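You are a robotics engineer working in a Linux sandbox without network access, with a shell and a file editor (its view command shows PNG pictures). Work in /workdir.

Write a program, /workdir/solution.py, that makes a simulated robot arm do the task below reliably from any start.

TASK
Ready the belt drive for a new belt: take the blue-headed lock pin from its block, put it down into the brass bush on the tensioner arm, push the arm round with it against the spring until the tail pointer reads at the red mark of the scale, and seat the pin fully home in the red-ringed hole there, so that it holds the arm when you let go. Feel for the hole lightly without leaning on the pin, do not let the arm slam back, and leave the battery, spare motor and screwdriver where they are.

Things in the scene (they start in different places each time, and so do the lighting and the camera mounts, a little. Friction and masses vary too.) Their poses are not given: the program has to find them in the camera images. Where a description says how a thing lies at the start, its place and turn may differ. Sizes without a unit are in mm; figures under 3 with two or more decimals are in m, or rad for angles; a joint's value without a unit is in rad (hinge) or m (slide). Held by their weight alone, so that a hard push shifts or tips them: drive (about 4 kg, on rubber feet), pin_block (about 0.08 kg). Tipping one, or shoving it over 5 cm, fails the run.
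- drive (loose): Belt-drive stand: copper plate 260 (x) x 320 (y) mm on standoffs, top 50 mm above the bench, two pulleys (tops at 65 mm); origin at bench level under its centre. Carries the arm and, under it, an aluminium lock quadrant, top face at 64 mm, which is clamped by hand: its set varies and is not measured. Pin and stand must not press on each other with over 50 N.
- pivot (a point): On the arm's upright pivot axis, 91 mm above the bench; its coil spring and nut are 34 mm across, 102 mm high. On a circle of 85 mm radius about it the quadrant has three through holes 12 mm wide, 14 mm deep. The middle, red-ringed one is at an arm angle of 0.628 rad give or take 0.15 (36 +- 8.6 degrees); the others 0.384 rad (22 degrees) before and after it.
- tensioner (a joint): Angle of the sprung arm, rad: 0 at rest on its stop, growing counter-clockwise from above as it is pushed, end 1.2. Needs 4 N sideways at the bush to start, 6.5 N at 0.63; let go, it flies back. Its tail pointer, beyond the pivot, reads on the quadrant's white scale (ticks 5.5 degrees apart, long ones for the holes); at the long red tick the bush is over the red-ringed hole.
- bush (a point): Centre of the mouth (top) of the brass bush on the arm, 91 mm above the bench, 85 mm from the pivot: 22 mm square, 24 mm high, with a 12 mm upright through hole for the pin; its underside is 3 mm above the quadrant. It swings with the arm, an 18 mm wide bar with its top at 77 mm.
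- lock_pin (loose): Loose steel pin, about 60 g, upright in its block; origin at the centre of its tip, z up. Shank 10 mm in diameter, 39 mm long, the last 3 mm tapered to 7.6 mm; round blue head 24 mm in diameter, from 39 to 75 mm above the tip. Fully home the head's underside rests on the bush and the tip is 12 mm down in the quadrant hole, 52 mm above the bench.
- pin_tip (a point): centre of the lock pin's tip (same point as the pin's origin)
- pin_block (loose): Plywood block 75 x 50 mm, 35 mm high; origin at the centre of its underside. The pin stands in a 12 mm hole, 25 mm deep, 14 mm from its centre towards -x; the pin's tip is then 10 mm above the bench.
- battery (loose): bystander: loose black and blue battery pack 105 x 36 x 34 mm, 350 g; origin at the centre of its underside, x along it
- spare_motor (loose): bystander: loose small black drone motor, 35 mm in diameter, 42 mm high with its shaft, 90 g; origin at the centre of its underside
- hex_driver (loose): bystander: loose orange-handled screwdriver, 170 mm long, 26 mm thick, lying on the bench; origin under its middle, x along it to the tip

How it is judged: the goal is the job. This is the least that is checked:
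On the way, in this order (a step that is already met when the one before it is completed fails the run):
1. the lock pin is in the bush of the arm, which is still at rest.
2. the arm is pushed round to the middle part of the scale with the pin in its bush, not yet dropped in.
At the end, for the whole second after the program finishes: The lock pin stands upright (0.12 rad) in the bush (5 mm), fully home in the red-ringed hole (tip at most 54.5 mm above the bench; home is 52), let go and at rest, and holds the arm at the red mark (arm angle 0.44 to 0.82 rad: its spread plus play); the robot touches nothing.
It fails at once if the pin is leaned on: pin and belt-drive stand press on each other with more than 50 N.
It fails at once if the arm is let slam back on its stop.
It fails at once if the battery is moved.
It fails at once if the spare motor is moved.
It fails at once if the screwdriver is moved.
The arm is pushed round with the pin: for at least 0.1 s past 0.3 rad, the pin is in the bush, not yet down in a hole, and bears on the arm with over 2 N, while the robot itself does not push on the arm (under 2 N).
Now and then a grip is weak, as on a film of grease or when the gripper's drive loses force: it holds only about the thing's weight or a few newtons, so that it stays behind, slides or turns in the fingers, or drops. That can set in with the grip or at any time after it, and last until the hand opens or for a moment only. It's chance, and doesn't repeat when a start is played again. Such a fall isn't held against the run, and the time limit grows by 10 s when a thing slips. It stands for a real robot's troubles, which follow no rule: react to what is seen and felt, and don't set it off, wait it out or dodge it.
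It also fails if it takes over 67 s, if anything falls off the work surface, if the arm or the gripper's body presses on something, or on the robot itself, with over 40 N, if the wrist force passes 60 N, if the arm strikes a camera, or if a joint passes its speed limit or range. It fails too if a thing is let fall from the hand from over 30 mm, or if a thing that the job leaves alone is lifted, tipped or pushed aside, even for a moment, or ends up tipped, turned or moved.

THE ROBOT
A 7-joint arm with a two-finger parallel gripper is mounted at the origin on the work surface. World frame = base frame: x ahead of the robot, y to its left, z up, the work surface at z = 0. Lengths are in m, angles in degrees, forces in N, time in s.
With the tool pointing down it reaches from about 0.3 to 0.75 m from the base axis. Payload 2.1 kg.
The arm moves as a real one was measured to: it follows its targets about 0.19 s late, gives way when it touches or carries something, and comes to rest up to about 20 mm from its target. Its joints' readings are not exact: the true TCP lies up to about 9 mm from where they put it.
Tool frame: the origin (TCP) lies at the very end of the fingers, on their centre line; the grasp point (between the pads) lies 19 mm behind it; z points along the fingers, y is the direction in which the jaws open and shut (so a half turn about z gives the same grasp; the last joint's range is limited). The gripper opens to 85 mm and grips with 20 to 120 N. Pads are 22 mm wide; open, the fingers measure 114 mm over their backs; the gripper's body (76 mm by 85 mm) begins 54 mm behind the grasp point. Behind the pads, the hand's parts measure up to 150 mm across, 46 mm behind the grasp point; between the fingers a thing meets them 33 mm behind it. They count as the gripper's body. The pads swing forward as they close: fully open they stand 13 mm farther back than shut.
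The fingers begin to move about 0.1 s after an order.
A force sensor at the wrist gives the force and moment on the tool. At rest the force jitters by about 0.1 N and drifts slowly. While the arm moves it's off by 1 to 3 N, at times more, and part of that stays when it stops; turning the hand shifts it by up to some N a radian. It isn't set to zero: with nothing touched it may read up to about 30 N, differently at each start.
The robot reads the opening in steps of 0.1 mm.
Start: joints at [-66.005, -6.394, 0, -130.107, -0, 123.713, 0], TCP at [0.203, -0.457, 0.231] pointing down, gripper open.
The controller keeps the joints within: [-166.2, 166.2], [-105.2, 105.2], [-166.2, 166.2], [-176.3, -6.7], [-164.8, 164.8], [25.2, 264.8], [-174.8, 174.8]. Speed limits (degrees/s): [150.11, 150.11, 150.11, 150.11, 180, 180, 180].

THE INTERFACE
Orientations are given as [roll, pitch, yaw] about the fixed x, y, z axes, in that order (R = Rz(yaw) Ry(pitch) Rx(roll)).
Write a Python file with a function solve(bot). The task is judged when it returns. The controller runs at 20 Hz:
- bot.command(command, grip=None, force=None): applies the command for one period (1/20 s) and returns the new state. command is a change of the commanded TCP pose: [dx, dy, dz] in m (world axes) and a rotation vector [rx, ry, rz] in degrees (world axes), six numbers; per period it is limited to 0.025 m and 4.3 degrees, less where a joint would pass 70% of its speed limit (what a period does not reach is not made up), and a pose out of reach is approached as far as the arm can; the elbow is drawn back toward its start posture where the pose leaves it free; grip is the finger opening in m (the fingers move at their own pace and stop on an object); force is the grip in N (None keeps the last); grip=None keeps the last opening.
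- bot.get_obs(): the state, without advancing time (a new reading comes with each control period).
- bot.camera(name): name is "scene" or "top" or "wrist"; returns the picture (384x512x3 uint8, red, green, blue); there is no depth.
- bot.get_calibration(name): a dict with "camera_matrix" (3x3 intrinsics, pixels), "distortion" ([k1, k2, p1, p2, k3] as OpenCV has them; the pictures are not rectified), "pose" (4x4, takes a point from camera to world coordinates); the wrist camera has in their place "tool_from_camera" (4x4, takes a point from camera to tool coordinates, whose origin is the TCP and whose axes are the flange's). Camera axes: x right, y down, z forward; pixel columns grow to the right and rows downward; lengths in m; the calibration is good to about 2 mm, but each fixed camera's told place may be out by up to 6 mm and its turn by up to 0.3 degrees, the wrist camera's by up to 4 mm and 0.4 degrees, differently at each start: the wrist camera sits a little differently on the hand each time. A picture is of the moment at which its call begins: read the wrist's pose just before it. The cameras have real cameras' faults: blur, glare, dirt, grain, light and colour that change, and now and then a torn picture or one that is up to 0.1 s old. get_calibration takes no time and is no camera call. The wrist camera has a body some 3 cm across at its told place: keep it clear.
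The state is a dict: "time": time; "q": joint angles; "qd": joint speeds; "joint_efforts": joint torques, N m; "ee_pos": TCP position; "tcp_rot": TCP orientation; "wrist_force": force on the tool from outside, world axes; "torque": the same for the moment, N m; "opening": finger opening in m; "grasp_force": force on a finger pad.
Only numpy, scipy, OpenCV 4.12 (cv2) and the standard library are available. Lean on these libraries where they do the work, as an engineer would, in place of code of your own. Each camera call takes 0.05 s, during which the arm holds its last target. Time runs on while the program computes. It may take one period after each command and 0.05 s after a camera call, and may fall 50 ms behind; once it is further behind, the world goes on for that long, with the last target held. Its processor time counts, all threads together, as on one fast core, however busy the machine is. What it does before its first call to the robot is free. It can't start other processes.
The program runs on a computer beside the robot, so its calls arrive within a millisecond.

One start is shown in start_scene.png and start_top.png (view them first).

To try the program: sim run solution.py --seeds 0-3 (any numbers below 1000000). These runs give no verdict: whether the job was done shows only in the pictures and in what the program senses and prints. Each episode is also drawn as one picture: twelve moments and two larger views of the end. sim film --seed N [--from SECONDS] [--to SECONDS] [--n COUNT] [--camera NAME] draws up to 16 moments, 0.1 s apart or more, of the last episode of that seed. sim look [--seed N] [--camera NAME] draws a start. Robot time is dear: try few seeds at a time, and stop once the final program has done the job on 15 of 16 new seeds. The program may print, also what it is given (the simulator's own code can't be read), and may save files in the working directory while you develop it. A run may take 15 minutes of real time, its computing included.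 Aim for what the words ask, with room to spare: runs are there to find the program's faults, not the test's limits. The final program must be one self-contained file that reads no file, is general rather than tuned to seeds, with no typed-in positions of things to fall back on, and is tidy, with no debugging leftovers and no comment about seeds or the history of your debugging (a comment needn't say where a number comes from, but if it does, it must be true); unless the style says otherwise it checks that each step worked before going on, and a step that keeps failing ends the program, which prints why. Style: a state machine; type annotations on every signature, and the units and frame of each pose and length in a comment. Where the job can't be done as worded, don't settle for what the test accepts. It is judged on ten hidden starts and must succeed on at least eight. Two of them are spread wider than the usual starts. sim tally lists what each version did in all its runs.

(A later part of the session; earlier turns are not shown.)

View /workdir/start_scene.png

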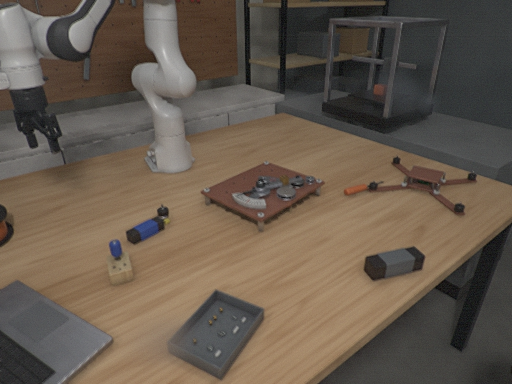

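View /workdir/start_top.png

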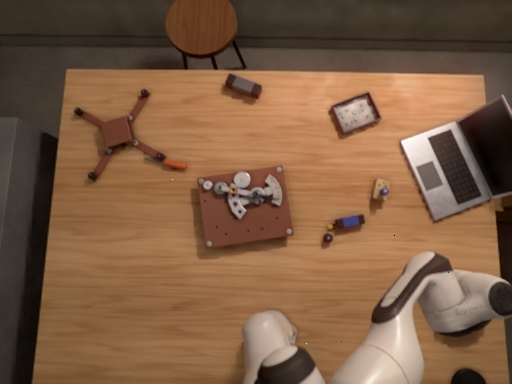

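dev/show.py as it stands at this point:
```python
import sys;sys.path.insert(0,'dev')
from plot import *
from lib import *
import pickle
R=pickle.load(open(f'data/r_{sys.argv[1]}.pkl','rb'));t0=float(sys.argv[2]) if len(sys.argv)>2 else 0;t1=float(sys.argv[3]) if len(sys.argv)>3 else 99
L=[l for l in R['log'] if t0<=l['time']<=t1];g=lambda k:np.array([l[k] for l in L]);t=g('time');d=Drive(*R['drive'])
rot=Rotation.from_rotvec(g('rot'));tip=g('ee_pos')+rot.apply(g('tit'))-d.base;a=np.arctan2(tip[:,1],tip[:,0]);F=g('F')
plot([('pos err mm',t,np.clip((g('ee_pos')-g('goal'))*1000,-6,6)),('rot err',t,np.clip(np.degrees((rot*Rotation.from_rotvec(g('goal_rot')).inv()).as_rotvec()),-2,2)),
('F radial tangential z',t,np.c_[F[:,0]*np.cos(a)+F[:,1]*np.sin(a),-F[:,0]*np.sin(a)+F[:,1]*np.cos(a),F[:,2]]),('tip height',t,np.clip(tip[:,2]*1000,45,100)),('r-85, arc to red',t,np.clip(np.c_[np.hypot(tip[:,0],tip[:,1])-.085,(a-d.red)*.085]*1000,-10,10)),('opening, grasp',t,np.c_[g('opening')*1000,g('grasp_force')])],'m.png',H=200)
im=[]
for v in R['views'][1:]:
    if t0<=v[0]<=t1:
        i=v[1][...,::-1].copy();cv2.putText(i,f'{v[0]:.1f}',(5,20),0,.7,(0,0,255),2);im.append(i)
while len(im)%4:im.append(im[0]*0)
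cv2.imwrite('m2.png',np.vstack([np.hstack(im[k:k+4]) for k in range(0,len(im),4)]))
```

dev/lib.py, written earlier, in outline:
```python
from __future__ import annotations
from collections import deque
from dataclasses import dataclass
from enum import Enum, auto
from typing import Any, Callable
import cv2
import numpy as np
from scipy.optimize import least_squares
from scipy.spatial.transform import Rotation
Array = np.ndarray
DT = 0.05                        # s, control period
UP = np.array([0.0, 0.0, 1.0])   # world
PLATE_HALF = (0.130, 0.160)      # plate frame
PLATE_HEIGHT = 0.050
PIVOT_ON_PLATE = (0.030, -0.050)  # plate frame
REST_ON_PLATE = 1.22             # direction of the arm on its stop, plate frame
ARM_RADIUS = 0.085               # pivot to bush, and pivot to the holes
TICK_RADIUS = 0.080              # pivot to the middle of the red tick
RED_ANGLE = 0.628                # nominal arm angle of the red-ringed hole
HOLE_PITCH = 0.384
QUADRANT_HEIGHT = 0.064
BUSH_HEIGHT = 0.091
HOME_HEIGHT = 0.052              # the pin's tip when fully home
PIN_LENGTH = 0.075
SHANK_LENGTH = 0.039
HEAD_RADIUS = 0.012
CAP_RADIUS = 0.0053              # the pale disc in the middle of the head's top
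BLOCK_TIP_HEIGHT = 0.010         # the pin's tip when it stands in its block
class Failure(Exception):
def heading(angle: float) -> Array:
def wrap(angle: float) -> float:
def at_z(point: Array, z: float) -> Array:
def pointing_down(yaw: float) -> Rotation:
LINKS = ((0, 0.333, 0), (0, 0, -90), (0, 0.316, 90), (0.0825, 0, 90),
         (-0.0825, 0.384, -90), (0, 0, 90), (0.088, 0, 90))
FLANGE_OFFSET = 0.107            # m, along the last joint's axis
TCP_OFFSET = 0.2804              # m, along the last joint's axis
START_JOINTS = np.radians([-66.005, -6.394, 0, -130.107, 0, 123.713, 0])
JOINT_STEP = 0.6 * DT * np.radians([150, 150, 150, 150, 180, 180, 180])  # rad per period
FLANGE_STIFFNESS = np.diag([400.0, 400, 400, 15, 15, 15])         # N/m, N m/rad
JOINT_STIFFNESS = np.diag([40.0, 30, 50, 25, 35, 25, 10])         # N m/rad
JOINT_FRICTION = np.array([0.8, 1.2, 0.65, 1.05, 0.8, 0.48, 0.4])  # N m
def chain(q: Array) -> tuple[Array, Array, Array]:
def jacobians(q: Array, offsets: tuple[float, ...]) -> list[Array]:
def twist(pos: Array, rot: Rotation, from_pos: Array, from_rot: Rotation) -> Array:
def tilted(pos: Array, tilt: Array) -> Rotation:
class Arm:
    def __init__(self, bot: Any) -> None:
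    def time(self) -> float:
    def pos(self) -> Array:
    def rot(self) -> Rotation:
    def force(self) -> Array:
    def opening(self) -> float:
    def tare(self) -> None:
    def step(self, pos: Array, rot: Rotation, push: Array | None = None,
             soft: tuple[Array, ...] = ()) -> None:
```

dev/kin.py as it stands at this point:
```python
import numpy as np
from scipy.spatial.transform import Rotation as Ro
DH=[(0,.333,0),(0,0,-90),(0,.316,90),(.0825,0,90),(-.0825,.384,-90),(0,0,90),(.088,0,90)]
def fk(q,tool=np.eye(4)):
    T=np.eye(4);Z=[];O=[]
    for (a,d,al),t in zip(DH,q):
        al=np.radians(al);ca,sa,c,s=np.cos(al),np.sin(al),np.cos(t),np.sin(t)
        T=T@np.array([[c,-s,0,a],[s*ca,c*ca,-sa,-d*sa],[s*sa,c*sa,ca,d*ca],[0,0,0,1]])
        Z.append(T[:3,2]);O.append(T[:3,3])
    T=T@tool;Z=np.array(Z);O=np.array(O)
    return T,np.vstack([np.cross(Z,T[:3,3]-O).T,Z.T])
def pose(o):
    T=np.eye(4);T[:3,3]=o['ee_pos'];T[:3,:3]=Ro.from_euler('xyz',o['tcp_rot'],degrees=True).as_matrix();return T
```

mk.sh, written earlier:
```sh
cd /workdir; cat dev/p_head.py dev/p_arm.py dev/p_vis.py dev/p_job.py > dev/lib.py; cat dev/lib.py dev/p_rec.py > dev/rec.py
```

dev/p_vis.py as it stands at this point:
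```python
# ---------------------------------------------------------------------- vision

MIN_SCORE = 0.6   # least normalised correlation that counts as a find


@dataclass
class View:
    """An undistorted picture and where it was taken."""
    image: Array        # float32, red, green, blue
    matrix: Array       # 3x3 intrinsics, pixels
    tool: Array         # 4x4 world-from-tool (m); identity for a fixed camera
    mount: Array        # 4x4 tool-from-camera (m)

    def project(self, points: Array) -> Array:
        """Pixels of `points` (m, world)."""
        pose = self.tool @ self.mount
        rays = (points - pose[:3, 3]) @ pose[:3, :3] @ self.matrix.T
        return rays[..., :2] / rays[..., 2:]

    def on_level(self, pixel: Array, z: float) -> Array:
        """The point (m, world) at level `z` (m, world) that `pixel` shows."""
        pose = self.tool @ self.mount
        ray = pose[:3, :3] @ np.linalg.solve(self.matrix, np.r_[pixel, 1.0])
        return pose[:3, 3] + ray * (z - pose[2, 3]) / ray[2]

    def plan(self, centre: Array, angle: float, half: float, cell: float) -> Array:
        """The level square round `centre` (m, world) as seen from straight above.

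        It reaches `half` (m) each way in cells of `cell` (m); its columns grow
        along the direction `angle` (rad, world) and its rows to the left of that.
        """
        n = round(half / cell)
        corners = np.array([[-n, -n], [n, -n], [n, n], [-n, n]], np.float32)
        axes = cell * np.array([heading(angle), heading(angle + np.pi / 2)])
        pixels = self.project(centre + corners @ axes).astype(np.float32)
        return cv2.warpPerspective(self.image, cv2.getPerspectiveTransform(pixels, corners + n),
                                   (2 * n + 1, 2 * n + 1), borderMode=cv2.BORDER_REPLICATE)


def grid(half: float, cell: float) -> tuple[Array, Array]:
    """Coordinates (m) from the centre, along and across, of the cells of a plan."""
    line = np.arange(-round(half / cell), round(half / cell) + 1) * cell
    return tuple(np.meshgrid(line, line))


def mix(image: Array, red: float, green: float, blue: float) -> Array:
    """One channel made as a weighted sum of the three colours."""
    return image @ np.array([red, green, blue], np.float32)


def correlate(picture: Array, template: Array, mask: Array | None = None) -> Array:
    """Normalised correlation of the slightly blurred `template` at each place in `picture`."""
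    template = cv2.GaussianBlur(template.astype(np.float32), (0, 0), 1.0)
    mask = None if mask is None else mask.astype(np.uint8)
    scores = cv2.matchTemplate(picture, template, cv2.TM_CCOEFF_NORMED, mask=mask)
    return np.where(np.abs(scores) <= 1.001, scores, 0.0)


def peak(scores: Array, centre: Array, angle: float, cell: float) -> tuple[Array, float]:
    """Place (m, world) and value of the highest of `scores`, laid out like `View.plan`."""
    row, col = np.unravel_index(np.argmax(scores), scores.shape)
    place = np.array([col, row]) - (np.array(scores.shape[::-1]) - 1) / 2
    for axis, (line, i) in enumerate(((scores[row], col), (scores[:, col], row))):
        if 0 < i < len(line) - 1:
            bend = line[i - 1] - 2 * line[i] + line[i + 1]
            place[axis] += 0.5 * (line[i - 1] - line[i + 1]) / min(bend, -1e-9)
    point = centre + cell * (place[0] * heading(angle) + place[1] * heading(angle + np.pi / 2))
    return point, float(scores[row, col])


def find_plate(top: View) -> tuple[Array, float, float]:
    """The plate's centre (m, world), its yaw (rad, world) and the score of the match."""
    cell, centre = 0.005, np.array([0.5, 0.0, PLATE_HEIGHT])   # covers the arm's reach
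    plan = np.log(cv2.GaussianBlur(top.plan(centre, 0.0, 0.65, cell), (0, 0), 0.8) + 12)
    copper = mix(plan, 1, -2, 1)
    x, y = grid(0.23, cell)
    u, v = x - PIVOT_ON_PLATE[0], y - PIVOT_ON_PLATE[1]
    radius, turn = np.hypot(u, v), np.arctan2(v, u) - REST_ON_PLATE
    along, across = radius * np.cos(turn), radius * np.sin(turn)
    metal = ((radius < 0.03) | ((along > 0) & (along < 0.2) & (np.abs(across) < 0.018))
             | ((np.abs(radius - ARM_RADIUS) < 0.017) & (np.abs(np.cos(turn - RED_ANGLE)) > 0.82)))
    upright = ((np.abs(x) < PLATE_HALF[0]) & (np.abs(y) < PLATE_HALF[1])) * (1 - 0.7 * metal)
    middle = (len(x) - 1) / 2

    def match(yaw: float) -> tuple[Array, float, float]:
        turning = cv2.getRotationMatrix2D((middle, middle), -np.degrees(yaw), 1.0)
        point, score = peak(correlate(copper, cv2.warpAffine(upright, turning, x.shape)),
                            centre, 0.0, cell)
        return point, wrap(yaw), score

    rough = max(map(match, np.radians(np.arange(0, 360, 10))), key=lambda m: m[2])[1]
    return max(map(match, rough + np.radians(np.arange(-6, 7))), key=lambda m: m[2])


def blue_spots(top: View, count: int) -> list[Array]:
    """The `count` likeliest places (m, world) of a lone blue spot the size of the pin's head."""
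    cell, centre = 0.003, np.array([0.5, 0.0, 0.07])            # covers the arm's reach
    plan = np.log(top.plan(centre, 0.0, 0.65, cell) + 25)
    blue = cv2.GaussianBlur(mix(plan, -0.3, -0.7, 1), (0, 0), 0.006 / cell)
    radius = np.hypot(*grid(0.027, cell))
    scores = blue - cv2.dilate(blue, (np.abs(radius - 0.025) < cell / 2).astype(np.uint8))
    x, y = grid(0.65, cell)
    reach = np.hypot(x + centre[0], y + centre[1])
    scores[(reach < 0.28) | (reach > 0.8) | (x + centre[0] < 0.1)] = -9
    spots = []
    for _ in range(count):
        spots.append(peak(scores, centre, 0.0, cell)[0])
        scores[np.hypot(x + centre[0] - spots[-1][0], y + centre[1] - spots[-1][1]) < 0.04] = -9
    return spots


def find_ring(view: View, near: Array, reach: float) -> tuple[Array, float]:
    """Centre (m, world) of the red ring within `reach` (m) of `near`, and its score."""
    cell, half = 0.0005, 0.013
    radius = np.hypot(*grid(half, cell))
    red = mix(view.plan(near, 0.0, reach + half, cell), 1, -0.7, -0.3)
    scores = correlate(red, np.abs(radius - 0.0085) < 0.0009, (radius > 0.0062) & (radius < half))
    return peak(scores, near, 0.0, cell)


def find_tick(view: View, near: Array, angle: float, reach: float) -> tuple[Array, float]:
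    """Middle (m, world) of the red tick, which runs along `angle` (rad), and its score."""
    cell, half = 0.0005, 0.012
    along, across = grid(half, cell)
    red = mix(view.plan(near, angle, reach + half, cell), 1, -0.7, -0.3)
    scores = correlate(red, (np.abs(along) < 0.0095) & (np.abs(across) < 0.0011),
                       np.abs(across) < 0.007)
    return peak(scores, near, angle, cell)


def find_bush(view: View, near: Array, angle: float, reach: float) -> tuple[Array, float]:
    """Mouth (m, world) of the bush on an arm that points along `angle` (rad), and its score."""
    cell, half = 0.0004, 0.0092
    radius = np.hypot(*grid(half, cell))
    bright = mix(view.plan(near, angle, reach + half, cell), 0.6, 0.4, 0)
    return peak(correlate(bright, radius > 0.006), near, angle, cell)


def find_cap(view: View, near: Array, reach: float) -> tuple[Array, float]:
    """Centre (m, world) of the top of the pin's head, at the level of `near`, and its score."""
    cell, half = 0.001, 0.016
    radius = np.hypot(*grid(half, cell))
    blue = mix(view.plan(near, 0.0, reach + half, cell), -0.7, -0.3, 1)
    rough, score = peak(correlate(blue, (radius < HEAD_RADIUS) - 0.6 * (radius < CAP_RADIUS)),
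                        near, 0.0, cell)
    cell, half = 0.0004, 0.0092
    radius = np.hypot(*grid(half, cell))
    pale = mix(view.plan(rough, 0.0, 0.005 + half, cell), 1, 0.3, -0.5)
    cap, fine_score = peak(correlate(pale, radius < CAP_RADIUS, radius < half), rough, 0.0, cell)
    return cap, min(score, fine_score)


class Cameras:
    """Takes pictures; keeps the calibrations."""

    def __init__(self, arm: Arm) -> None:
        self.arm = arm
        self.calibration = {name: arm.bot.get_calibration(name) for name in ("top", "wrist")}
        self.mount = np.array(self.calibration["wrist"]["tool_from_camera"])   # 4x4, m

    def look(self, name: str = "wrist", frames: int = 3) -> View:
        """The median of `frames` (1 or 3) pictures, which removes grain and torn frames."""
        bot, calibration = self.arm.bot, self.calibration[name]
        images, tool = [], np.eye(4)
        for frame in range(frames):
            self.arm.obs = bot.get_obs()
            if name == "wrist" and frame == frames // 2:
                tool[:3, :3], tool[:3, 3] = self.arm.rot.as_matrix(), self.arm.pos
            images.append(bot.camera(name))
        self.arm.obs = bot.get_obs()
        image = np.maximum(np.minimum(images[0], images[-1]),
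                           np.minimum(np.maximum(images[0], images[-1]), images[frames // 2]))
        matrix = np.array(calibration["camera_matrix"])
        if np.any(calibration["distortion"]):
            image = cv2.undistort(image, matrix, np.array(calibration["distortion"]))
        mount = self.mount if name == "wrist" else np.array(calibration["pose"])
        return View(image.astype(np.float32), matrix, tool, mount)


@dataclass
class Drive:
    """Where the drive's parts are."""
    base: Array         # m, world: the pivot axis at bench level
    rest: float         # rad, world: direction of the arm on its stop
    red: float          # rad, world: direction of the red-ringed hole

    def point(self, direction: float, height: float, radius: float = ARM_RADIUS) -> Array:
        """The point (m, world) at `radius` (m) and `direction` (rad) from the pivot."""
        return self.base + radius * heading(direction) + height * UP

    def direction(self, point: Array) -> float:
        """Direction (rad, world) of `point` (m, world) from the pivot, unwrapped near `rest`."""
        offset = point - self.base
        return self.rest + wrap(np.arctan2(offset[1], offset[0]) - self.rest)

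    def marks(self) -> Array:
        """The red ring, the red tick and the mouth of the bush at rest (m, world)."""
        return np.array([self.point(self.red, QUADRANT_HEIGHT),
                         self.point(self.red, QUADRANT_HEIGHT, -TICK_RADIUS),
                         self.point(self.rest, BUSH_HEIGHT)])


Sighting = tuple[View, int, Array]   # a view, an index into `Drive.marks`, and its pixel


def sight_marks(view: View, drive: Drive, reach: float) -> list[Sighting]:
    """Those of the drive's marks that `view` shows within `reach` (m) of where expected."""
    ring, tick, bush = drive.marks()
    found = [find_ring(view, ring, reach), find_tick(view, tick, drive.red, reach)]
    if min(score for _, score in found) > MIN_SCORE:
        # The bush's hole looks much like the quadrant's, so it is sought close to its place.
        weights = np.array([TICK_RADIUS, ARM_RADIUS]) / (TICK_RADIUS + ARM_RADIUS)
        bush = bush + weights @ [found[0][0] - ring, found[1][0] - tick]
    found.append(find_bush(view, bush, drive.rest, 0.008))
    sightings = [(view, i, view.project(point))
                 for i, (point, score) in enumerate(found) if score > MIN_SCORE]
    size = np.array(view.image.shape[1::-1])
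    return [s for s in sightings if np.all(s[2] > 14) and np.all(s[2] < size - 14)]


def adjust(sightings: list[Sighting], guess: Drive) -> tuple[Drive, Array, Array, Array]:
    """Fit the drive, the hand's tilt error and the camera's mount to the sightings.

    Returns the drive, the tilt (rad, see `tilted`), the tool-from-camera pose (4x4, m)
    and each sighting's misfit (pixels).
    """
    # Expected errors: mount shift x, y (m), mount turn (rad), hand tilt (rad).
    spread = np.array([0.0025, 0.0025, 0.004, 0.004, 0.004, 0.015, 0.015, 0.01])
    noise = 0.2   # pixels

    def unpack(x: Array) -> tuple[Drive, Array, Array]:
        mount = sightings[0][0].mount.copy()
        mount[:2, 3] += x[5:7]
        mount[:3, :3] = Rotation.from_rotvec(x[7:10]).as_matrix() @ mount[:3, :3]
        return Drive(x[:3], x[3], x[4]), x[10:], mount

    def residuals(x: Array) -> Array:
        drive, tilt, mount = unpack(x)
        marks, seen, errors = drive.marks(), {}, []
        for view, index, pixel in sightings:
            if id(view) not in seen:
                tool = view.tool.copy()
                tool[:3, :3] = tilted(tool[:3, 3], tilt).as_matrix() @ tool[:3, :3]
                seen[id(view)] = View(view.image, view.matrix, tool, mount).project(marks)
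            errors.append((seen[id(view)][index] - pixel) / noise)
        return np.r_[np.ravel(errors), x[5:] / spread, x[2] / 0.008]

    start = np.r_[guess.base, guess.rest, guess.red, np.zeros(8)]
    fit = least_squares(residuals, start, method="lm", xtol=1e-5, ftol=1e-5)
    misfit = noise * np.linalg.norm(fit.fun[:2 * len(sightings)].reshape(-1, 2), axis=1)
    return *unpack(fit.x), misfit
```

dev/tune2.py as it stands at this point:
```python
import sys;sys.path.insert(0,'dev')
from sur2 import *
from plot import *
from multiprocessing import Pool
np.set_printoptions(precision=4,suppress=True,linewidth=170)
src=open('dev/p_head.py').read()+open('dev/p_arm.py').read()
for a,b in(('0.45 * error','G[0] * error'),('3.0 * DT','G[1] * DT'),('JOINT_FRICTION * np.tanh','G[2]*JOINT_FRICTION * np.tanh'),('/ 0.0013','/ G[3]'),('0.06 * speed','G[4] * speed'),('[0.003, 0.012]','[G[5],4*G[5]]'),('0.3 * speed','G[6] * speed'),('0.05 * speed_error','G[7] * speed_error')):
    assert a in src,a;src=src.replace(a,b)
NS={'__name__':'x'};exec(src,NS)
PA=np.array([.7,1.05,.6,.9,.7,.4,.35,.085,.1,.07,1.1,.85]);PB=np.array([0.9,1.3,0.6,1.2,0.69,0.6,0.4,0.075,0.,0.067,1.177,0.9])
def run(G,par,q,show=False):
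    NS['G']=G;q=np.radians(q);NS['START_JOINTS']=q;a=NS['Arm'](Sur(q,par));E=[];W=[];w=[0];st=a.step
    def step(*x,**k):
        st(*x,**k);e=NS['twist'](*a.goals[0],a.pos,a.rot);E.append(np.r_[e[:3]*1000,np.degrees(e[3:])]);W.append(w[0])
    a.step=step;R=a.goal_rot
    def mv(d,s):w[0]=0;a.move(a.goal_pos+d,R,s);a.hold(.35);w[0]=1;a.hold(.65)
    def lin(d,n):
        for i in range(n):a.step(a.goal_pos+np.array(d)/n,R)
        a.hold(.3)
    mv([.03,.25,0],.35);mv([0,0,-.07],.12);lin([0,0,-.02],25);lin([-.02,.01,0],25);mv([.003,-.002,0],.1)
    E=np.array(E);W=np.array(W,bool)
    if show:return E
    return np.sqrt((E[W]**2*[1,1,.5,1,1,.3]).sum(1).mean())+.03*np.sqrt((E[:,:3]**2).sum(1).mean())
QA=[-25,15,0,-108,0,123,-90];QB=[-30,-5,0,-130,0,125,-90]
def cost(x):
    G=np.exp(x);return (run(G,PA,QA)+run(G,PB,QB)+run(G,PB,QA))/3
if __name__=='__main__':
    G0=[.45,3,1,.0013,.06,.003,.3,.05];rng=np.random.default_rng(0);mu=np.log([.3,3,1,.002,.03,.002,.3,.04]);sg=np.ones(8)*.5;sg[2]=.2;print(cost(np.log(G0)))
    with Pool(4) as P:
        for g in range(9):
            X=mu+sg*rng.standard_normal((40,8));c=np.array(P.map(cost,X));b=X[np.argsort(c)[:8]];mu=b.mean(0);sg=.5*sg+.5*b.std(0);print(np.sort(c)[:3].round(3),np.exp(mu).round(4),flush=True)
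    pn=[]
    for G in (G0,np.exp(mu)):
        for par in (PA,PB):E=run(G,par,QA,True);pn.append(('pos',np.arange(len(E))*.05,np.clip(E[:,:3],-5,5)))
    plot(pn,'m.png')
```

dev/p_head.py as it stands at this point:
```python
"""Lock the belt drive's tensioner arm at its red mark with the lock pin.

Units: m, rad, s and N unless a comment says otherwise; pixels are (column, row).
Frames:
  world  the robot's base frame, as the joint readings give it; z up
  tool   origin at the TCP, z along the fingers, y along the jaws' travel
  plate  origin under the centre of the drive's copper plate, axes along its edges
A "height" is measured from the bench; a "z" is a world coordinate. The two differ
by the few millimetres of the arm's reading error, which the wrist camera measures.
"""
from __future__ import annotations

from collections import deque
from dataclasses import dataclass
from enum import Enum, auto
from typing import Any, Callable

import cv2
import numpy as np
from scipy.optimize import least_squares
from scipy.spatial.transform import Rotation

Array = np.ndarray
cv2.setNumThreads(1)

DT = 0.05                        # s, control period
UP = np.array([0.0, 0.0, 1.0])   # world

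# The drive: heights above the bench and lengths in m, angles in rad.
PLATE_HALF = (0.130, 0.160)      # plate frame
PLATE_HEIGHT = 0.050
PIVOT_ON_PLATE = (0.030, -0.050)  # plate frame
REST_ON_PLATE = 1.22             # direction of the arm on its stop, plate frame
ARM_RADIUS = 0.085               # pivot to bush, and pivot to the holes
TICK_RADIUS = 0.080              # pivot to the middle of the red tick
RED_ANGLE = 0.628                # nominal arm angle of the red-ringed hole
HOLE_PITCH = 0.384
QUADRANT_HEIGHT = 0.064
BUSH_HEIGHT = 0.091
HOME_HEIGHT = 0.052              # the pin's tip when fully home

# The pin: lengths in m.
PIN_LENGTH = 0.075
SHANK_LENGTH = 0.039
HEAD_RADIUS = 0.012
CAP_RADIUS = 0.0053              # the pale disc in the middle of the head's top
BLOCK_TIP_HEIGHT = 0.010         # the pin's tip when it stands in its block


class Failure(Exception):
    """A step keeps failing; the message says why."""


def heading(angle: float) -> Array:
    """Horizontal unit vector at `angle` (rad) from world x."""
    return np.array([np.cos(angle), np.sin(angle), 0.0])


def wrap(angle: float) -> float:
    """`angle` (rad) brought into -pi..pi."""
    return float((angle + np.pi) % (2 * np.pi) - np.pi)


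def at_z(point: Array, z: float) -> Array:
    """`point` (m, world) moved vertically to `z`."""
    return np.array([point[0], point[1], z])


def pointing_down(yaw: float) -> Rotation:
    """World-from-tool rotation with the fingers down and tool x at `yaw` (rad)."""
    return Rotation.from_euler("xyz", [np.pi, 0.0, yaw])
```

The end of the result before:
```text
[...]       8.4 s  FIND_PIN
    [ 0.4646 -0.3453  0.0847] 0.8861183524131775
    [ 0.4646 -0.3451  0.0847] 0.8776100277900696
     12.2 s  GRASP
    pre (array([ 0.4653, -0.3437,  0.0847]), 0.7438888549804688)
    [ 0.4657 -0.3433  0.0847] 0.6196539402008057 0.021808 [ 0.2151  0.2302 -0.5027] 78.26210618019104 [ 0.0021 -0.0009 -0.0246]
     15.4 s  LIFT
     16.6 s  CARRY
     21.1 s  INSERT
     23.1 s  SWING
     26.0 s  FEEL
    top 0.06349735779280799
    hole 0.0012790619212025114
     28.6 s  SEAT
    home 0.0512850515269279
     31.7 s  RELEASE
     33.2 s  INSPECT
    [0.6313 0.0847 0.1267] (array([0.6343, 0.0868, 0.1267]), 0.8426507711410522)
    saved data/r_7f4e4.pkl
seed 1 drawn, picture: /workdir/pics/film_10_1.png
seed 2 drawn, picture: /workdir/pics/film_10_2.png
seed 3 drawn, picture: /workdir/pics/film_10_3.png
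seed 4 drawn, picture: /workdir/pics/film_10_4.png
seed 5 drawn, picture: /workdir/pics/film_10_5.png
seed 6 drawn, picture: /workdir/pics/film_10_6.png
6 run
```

```bash
cd /workdir; python3 dev/show.py ce56a; python3 - <<'E'
import pickle,cv2,numpy as np
rows=[]
for n in '331d4 f1655 d3d24 5b903 ce56a e7b98 7f4e4'.split():
    V=pickle.load(open(f'data/r_{n}.pkl','rb'))['views']
    rows.append(np.vstack([cv2.resize(V[k][1][180:285,236:308,::-1],None,fx=3.5,fy=3.5,interpolation=cv2.INTER_CUBIC) for k in (6,7,8,9)]))
cv2.imwrite('m.png',np.hstack(rows))
E
```

View /workdir/m.png

View /workdir/m2.png

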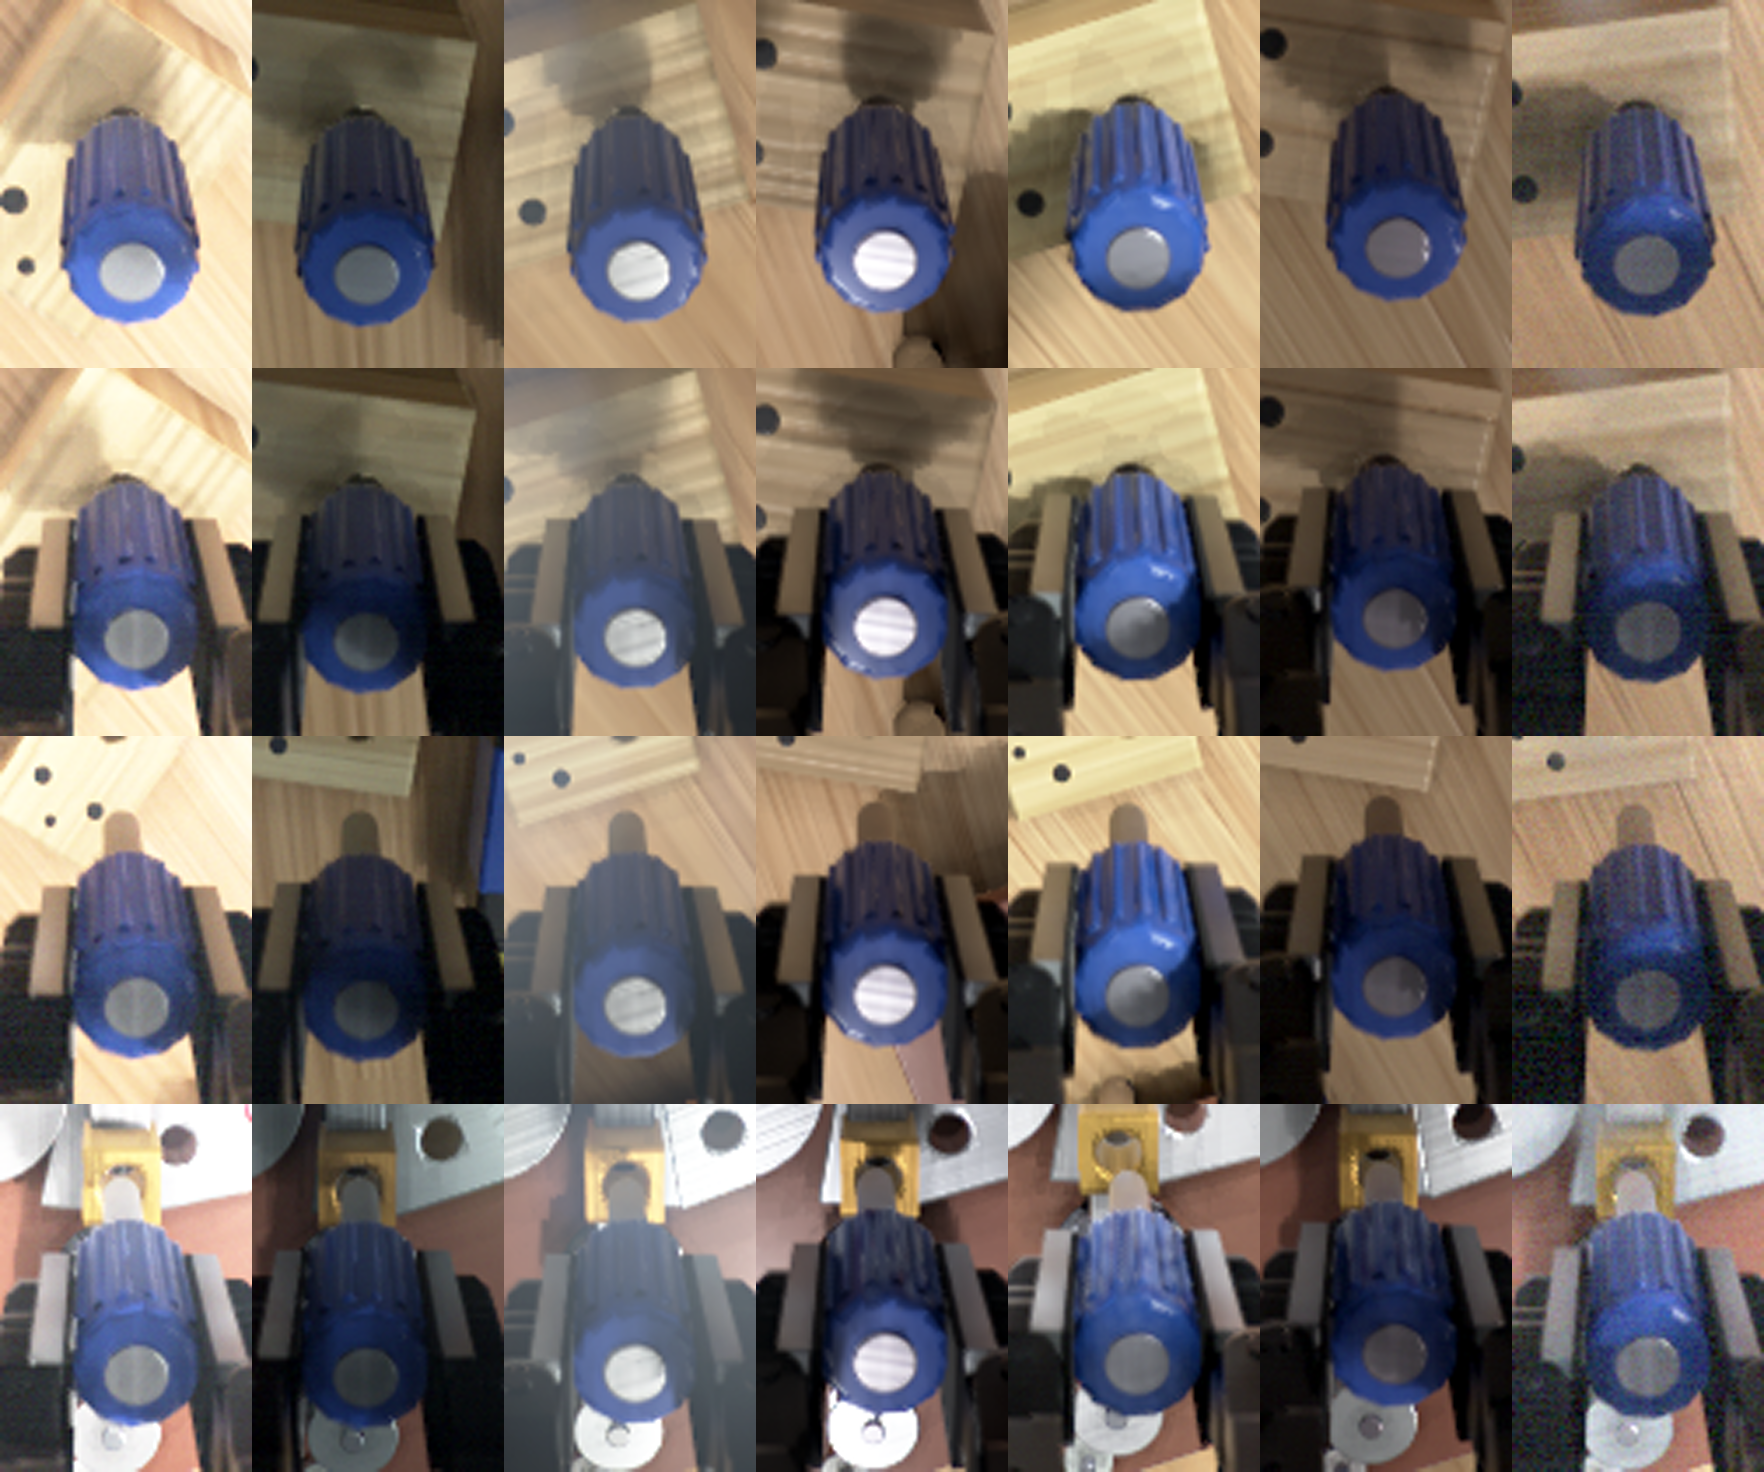

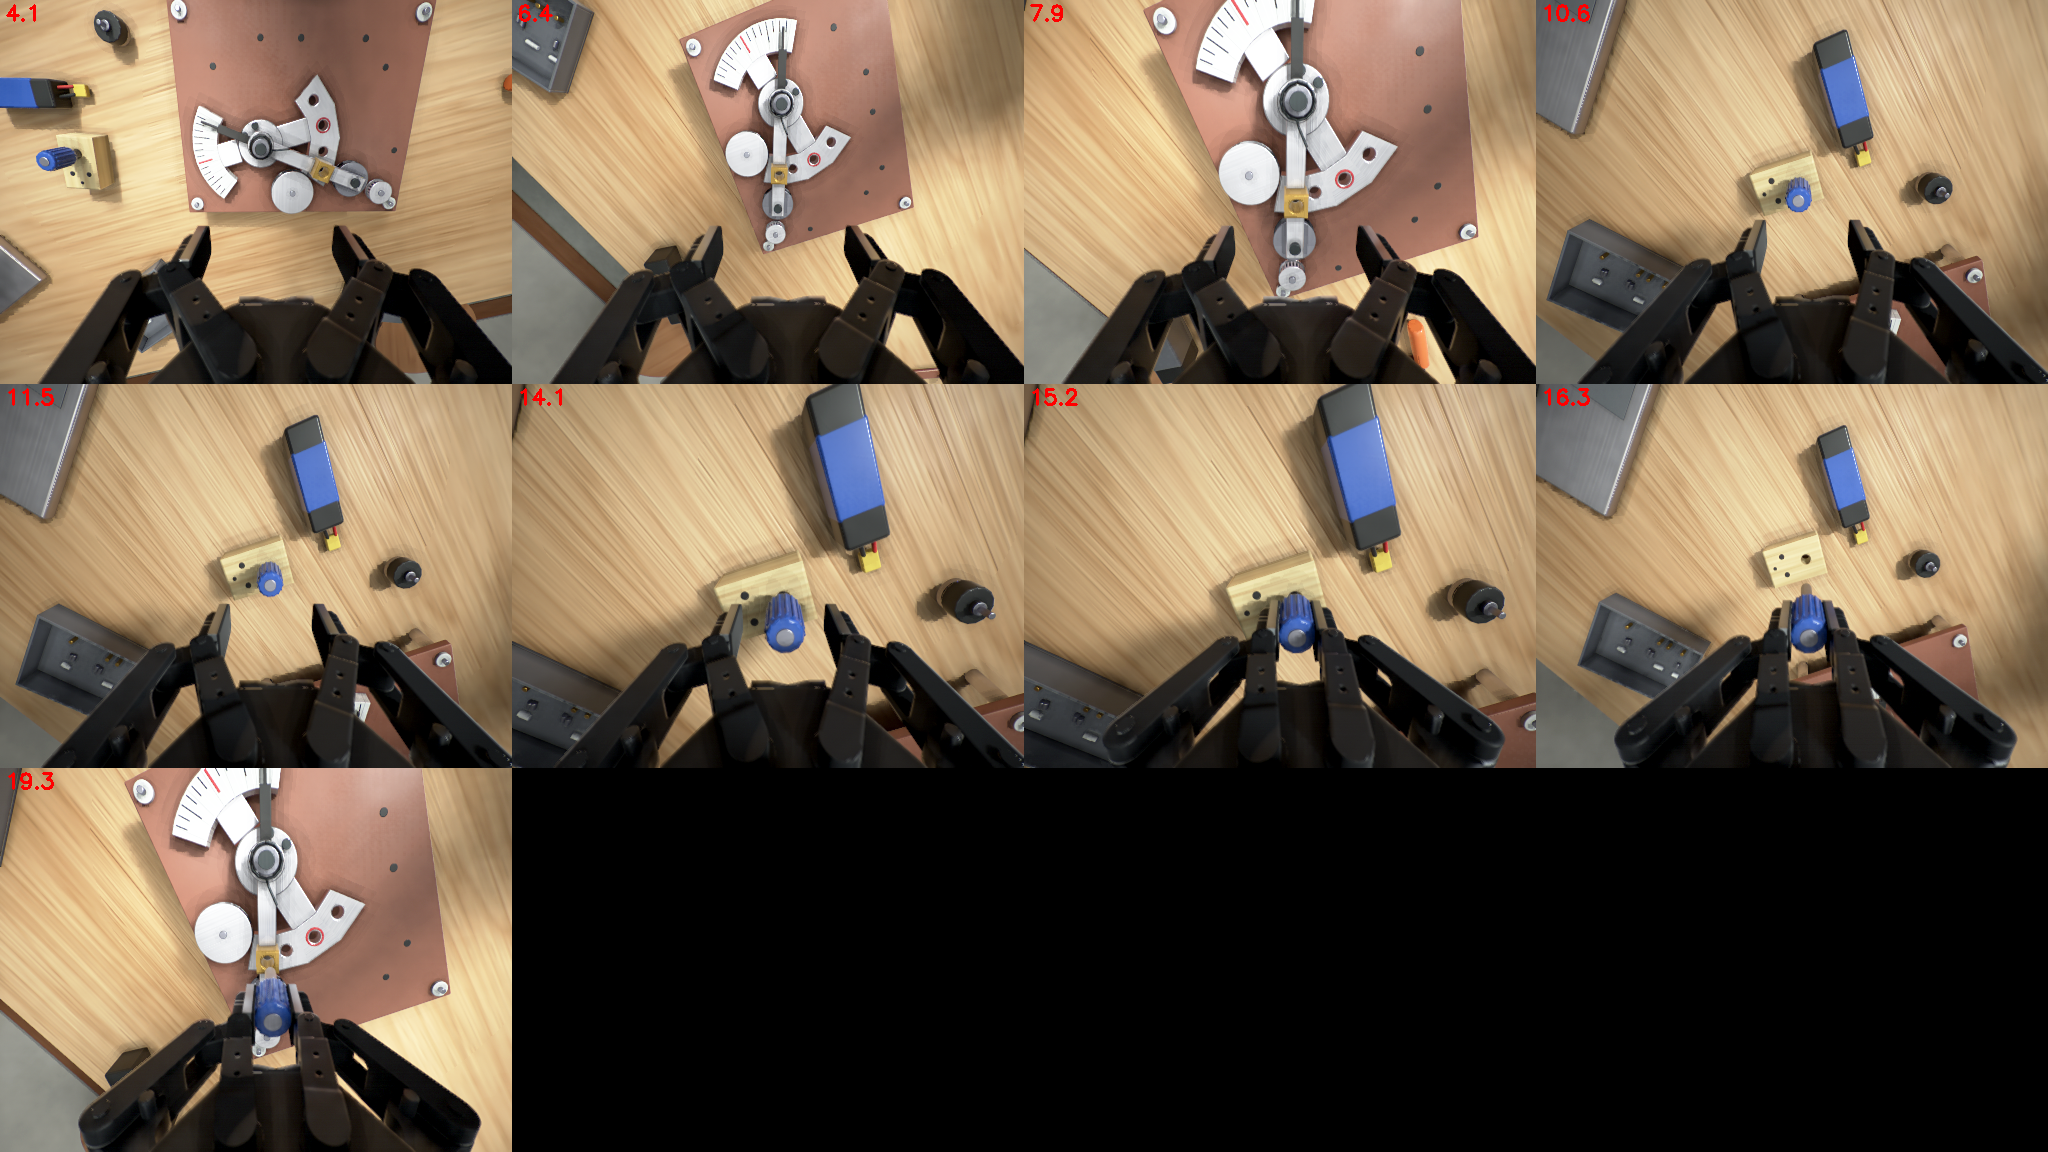

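```bash
cd /workdir; python3 - <<'E'
s=open('dev/p_vis.py').read()
a=s.index('def find_bush');b=s.index('class Cameras')
s=s[:a]+'''def fit_rim(picture: Array, cell: float, radius: float) -> Array:
    """Offset (m, along and across) from a plan's centre of a round edge of `radius` (m).

    The edge is where `picture` rises most steeply outward; shading inside it does not matter.
    """
    middle, rays = (len(picture) - 1) / 2, 48
    polar = cv2.warpPolar(picture, (int(middle), rays), (middle, middle), int(middle),
                          cv2.INTER_LINEAR + cv2.WARP_FILL_OUTLIERS)
    slope = np.gradient(cv2.GaussianBlur(polar, (0, 0), 0.8), axis=1)
    radii = np.arange(slope.shape[1]) * cell
    slope = np.maximum(slope, 0) * (np.abs(radii - radius) < 0.002)
    weights = np.maximum(slope - 0.6 * slope.max(axis=1, keepdims=True), 0) + 1e-12
    edge = weights @ radii / weights.sum(axis=1)
    angles = np.arange(rays) * 2 * np.pi / rays
    model = np.c_[np.cos(angles), np.sin(angles), np.ones(rays)]
    trust = np.ones(rays)
    for _ in range(6):
        fit = np.linalg.lstsq(model * trust[:, None], edge * trust, rcond=None)[0]
        trust = 1 / np.hypot(1, (model @ fit - edge) / 0.0003)
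    return fit[:2]


def find_bush(view: View, near: Array, angle: float, reach: float) -> tuple[Array, float]:
    """Mouth (m, world) of the bush on an arm that points along `angle` (rad), and its score."""
    cell, half, brass = 0.0004, 0.0092, (0.7, 0.6, -0.5)
    radius = np.hypot(*grid(half, cell))
    plan = mix(view.plan(near, angle, reach + half, cell), *brass)
    mouth, score = peak(correlate(plan, radius > HOLE_RADIUS), near, angle, cell)
    shift = fit_rim(mix(view.plan(mouth, 0.0, 0.01, 0.0002), *brass), 0.0002, HOLE_RADIUS)
    return mouth + np.r_[shift, 0.0], score


def blueness(image: Array) -> Array:
    """How blue each pixel is, whatever its brightness: 0 for grey, up to 1."""
    return mix(image, -0.7, -0.3, 1) / (mix(image, 0.7, 0.3, 1) + 20)


def find_cap(view: View, near: Array, reach: float) -> tuple[Array, float]:
    """Centre (m, world) of the top of the pin's head, at the level of `near`, and its score."""
    cell, half = 0.0007, 0.0098
    radius = np.hypot(*grid(half, cell))
    blue = blueness(cv2.GaussianBlur(view.plan(near, 0.0, reach + half, cell), (0, 0), 1.0))
    scores = correlate(blue, radius > CAP_RADIUS, radius < half)
    surround = (np.abs(radius - 0.0085) < 0.001).astype(np.float32)
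    # The pale disc must have blue all round it.
    margin = len(radius) // 2
    least_blue = cv2.erode(blue, surround.astype(np.uint8))[margin:-margin, margin:-margin]
    cap, score = peak(scores * np.clip(least_blue / 0.04, 0, 1), near, 0.0, cell)
    shift = fit_rim(blueness(view.plan(cap, 0.0, 0.009, 0.0002)), 0.0002, CAP_RADIUS)
    return cap + np.r_[shift, 0.0], score


'''.replace('''    surround = (np.abs(radius - 0.0085) < 0.001).astype(np.float32)
    # The pale disc must have blue all round it.
''','''    # The pale disc must have blue all round it.
    surround = np.abs(radius - 0.0085) < cell / 2
''')+s[b:]
open('dev/p_vis.py','w').write(s)
s=open('dev/p_head.py').read().replace('HOLE_PITCH =','HOLE_RADIUS = 0.006\nHOLE_PITCH =');open('dev/p_head.py','w').write(s)
E
sh dev/mk.sh
cat > dev/t3.py <<'E'
import sys;sys.path.insert(0,'dev')
from lib import *
import pickle,time
np.set_printoptions(precision=2,suppress=True,linewidth=170)
cols=[];OUT=[]
for n in '331d4 f1655 d3d24 5b903 ce56a e7b98 7f4e4'.split():
    R=pickle.load(open(f'data/r_{n}.pkl','rb'));V=[View(v[1].astype('f4'),*v[2:5]) for v in R['views']];d=Drive(*R['drive']);col=[];sc=[];S=[]
    def crop(v,p,a,r):
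        im=np.ascontiguousarray(v.plan(p,a,.014,.00014)[...,::-1].astype('u1'));cv2.circle(im,(100,100),int(r/.00014),(0,255,0));col.append(im)
    for k in (1,2,3):
        p,s=find_bush(V[k],d.marks()[2],d.rest,.008);crop(V[k],p,d.rest,.006);sc.append(s)
        S+=[(k,i,px) for _,i,px in sight_marks(V[k],d,.012)]
    cap=at_z(R['views'][6][5]['ee_pos'],d.base[2]+.085)
    for k in (4,5,6,7,8,9):
        if k>6:cap=V[k].tool[:3,3]+.025*UP
        t=time.time();p,s=find_cap(V[k],cap,.1 if k==4 else .02);sc.append(s)
        if k==4:tt=time.time()-t
        if k!=5:crop(V[k],p,d.rest,.0053)
        if k<7:S.append((k,3,V[k].project(p)))
        if k==6:c0=p
    print(n,np.array(sc),round(tt,3));cols.append(np.hstack(col))
    OUT.append((d.base,d.rest,d.red,c0,V[1].matrix,V[1].mount,{k:R['views'][k][5]['q'] for k in range(1,7)},S))
cv2.imwrite('m.png',np.vstack(cols));pickle.dump(OUT,open('data/sight.pkl','wb'))
E
python3 dev/t3.py
cat > dev/t4.py <<'E'
import sys;sys.path.insert(0,'dev')
from lib import *
from kin import fk
import pickle
np.set_printoptions(precision=2,suppress=True,linewidth=170)
O=pickle.load(open('data/sight.pkl','rb'));TL=np.eye(4);TL[2,3]=.2804
def res(x,per):
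    g=x[:12];r=[];pr=[]
    for o,y in zip(O,x[12:].reshape(len(O),-1)):
        base,rest,red,c0,K,M0,Q,S=o;d=Drive(np.r_[base[:2]+y[:2],0],rest+y[3],red+y[4])
        P=[d.point(d.red,.064),d.point(d.red,.064+g[8],-.08-g[7]),d.point(d.rest,.091),np.r_[c0[:2]+y[5:7],.085+g[9]]]
        M=M0.copy();M[:3,3]+=y[[7,8,2]];M[:3,:3]=Rotation.from_rotvec(y[9:12]).as_matrix()@M[:3,:3];K=K.copy();K[0,0]*=1+y[19];K[1,1]*=1+y[19]
        T={k:fk(np.radians(q)+g[:7]+y[12:19],TL)[0] for k,q in Q.items()}
        for k,i,px in S:r+=list((View(None,K,T[k],M).project(P[i])-px)/.15)
        pr+=list(y[[7,8,2]]/.0023)+list(y[9:12]/.004)+list(y[12:19]/per)+[y[19]/.003]
    return np.r_[r,pr,g[:7]/.02,g[7:]/.005]
for per in (1e-5,.004):
    f=least_squares(res,np.zeros(12+20*len(O)),args=(per,),method='lm');n=sum(len(o[7]) for o in O)*2
    print(per,'cost',f.cost,'rms',np.std(f.fun[:n])*.15,f.x[:12]*1000);print(f.x[12:].reshape(len(O),-1)[:,[7,8,2,9,10,11,*range(12,20)]]*1000)
E
python3 dev/t4.py
```

View /workdir/m.png

```text
331d4 [0.91 0.89 0.96 0.95 0.95 0.93 0.86 0.89 0.91] 0.211
f1655 [0.89 0.91 0.86 0.96 0.95 0.93 0.92 0.91 0.92] 0.205
d3d24 [0.92 0.92 0.94 0.96 0.96 0.91 0.91 0.92 0.88] 0.202
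5b903 [0.92 0.92 0.9  0.93 0.92 0.86 0.84 0.85 0.87] 0.19
ce56a [0.79 0.84 0.81 0.96 0.95 0.92 0.89 0.88 0.9 ] 0.123
e7b98 [0.86 0.87 0.85 0.96 0.96 0.94 0.92 0.92 0.93] 0.132
7f4e4 [0.87 0.82 0.85 0.95 0.95 0.88 0.87 0.87 0.89] 0.157
1e-05 cost 244.41338436365464 rms 0.23736929419302635 [-0.   -3.39  9.85 -2.74 23.22 -3.4   1.29 -1.66  2.23  0.78  0.    0.  ]
[[-1.19  1.39  1.01  1.46 -6.49 -0.54  0.   -0.   -0.   -0.   -0.   -0.   -0.   -0.4 ]
 [-0.53 -2.16  0.92  2.07 -5.52 -1.69 -0.   -0.    0.    0.   -0.   -0.   -0.   -4.02]
 [-4.93 -0.55 -0.11 -6.    1.63  2.7  -0.    0.    0.   -0.   -0.    0.    0.    3.93]
 [-1.14  1.44  1.49  2.9   1.66 -0.69  0.    0.   -0.    0.    0.    0.   -0.    1.61]
 [ 1.32 -0.64 -2.05 -2.72 -5.92  2.8  -0.   -0.    0.    0.   -0.   -0.    0.   -5.94]
 [ 2.17  0.9  -1.13 -2.65 -2.5  -1.17  0.   -0.    0.    0.   -0.   -0.   -0.   -3.13]
 [-7.11  2.81  1.11  6.08 16.7  -0.73 -0.    0.   -0.    0.    0.    0.   -0.    8.65]]
0.004 cost 179.7686633027772 rms 0.20049540007229216 [ 0.   -0.03 -1.46  1.83 21.19 -4.6   4.54 -1.83  2.3   0.98  0.    0.  ]
[[-2.48  1.26  0.83  2.1  -1.12 -0.72 -0.   -0.15 -2.71 -1.82 -3.37 -1.   -0.99 -1.46]
 [-1.77 -3.07  1.26 -0.42 -1.92 -1.96 -0.   -0.9   0.33  0.69 -4.49 -3.   -1.17 -0.25]
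 [-4.91  1.03 -2.19 -1.01  2.06  2.93  0.    2.28  8.67 -3.75 -1.58  5.76  2.74  1.22]
 [ 0.01  1.03  1.21  1.75 -2.1  -0.53 -0.    1.69 -3.24  0.59  2.46 -0.   -0.79 -0.17]
 [ 0.03 -1.36 -0.37 -5.29 -2.6   2.76 -0.   -3.46  0.42  0.91 -0.4  -4.73  3.09 -3.45]
 [ 0.37  0.25  1.44 -3.08  2.48 -1.91  0.   -2.58 -0.15  3.71 -3.95 -2.99 -1.97 -0.8 ]
 [-3.23  3.26 -0.88  6.33  3.91  0.03  0.    3.13 -3.38 -0.27 12.17  5.79 -0.73  4.93]]
```

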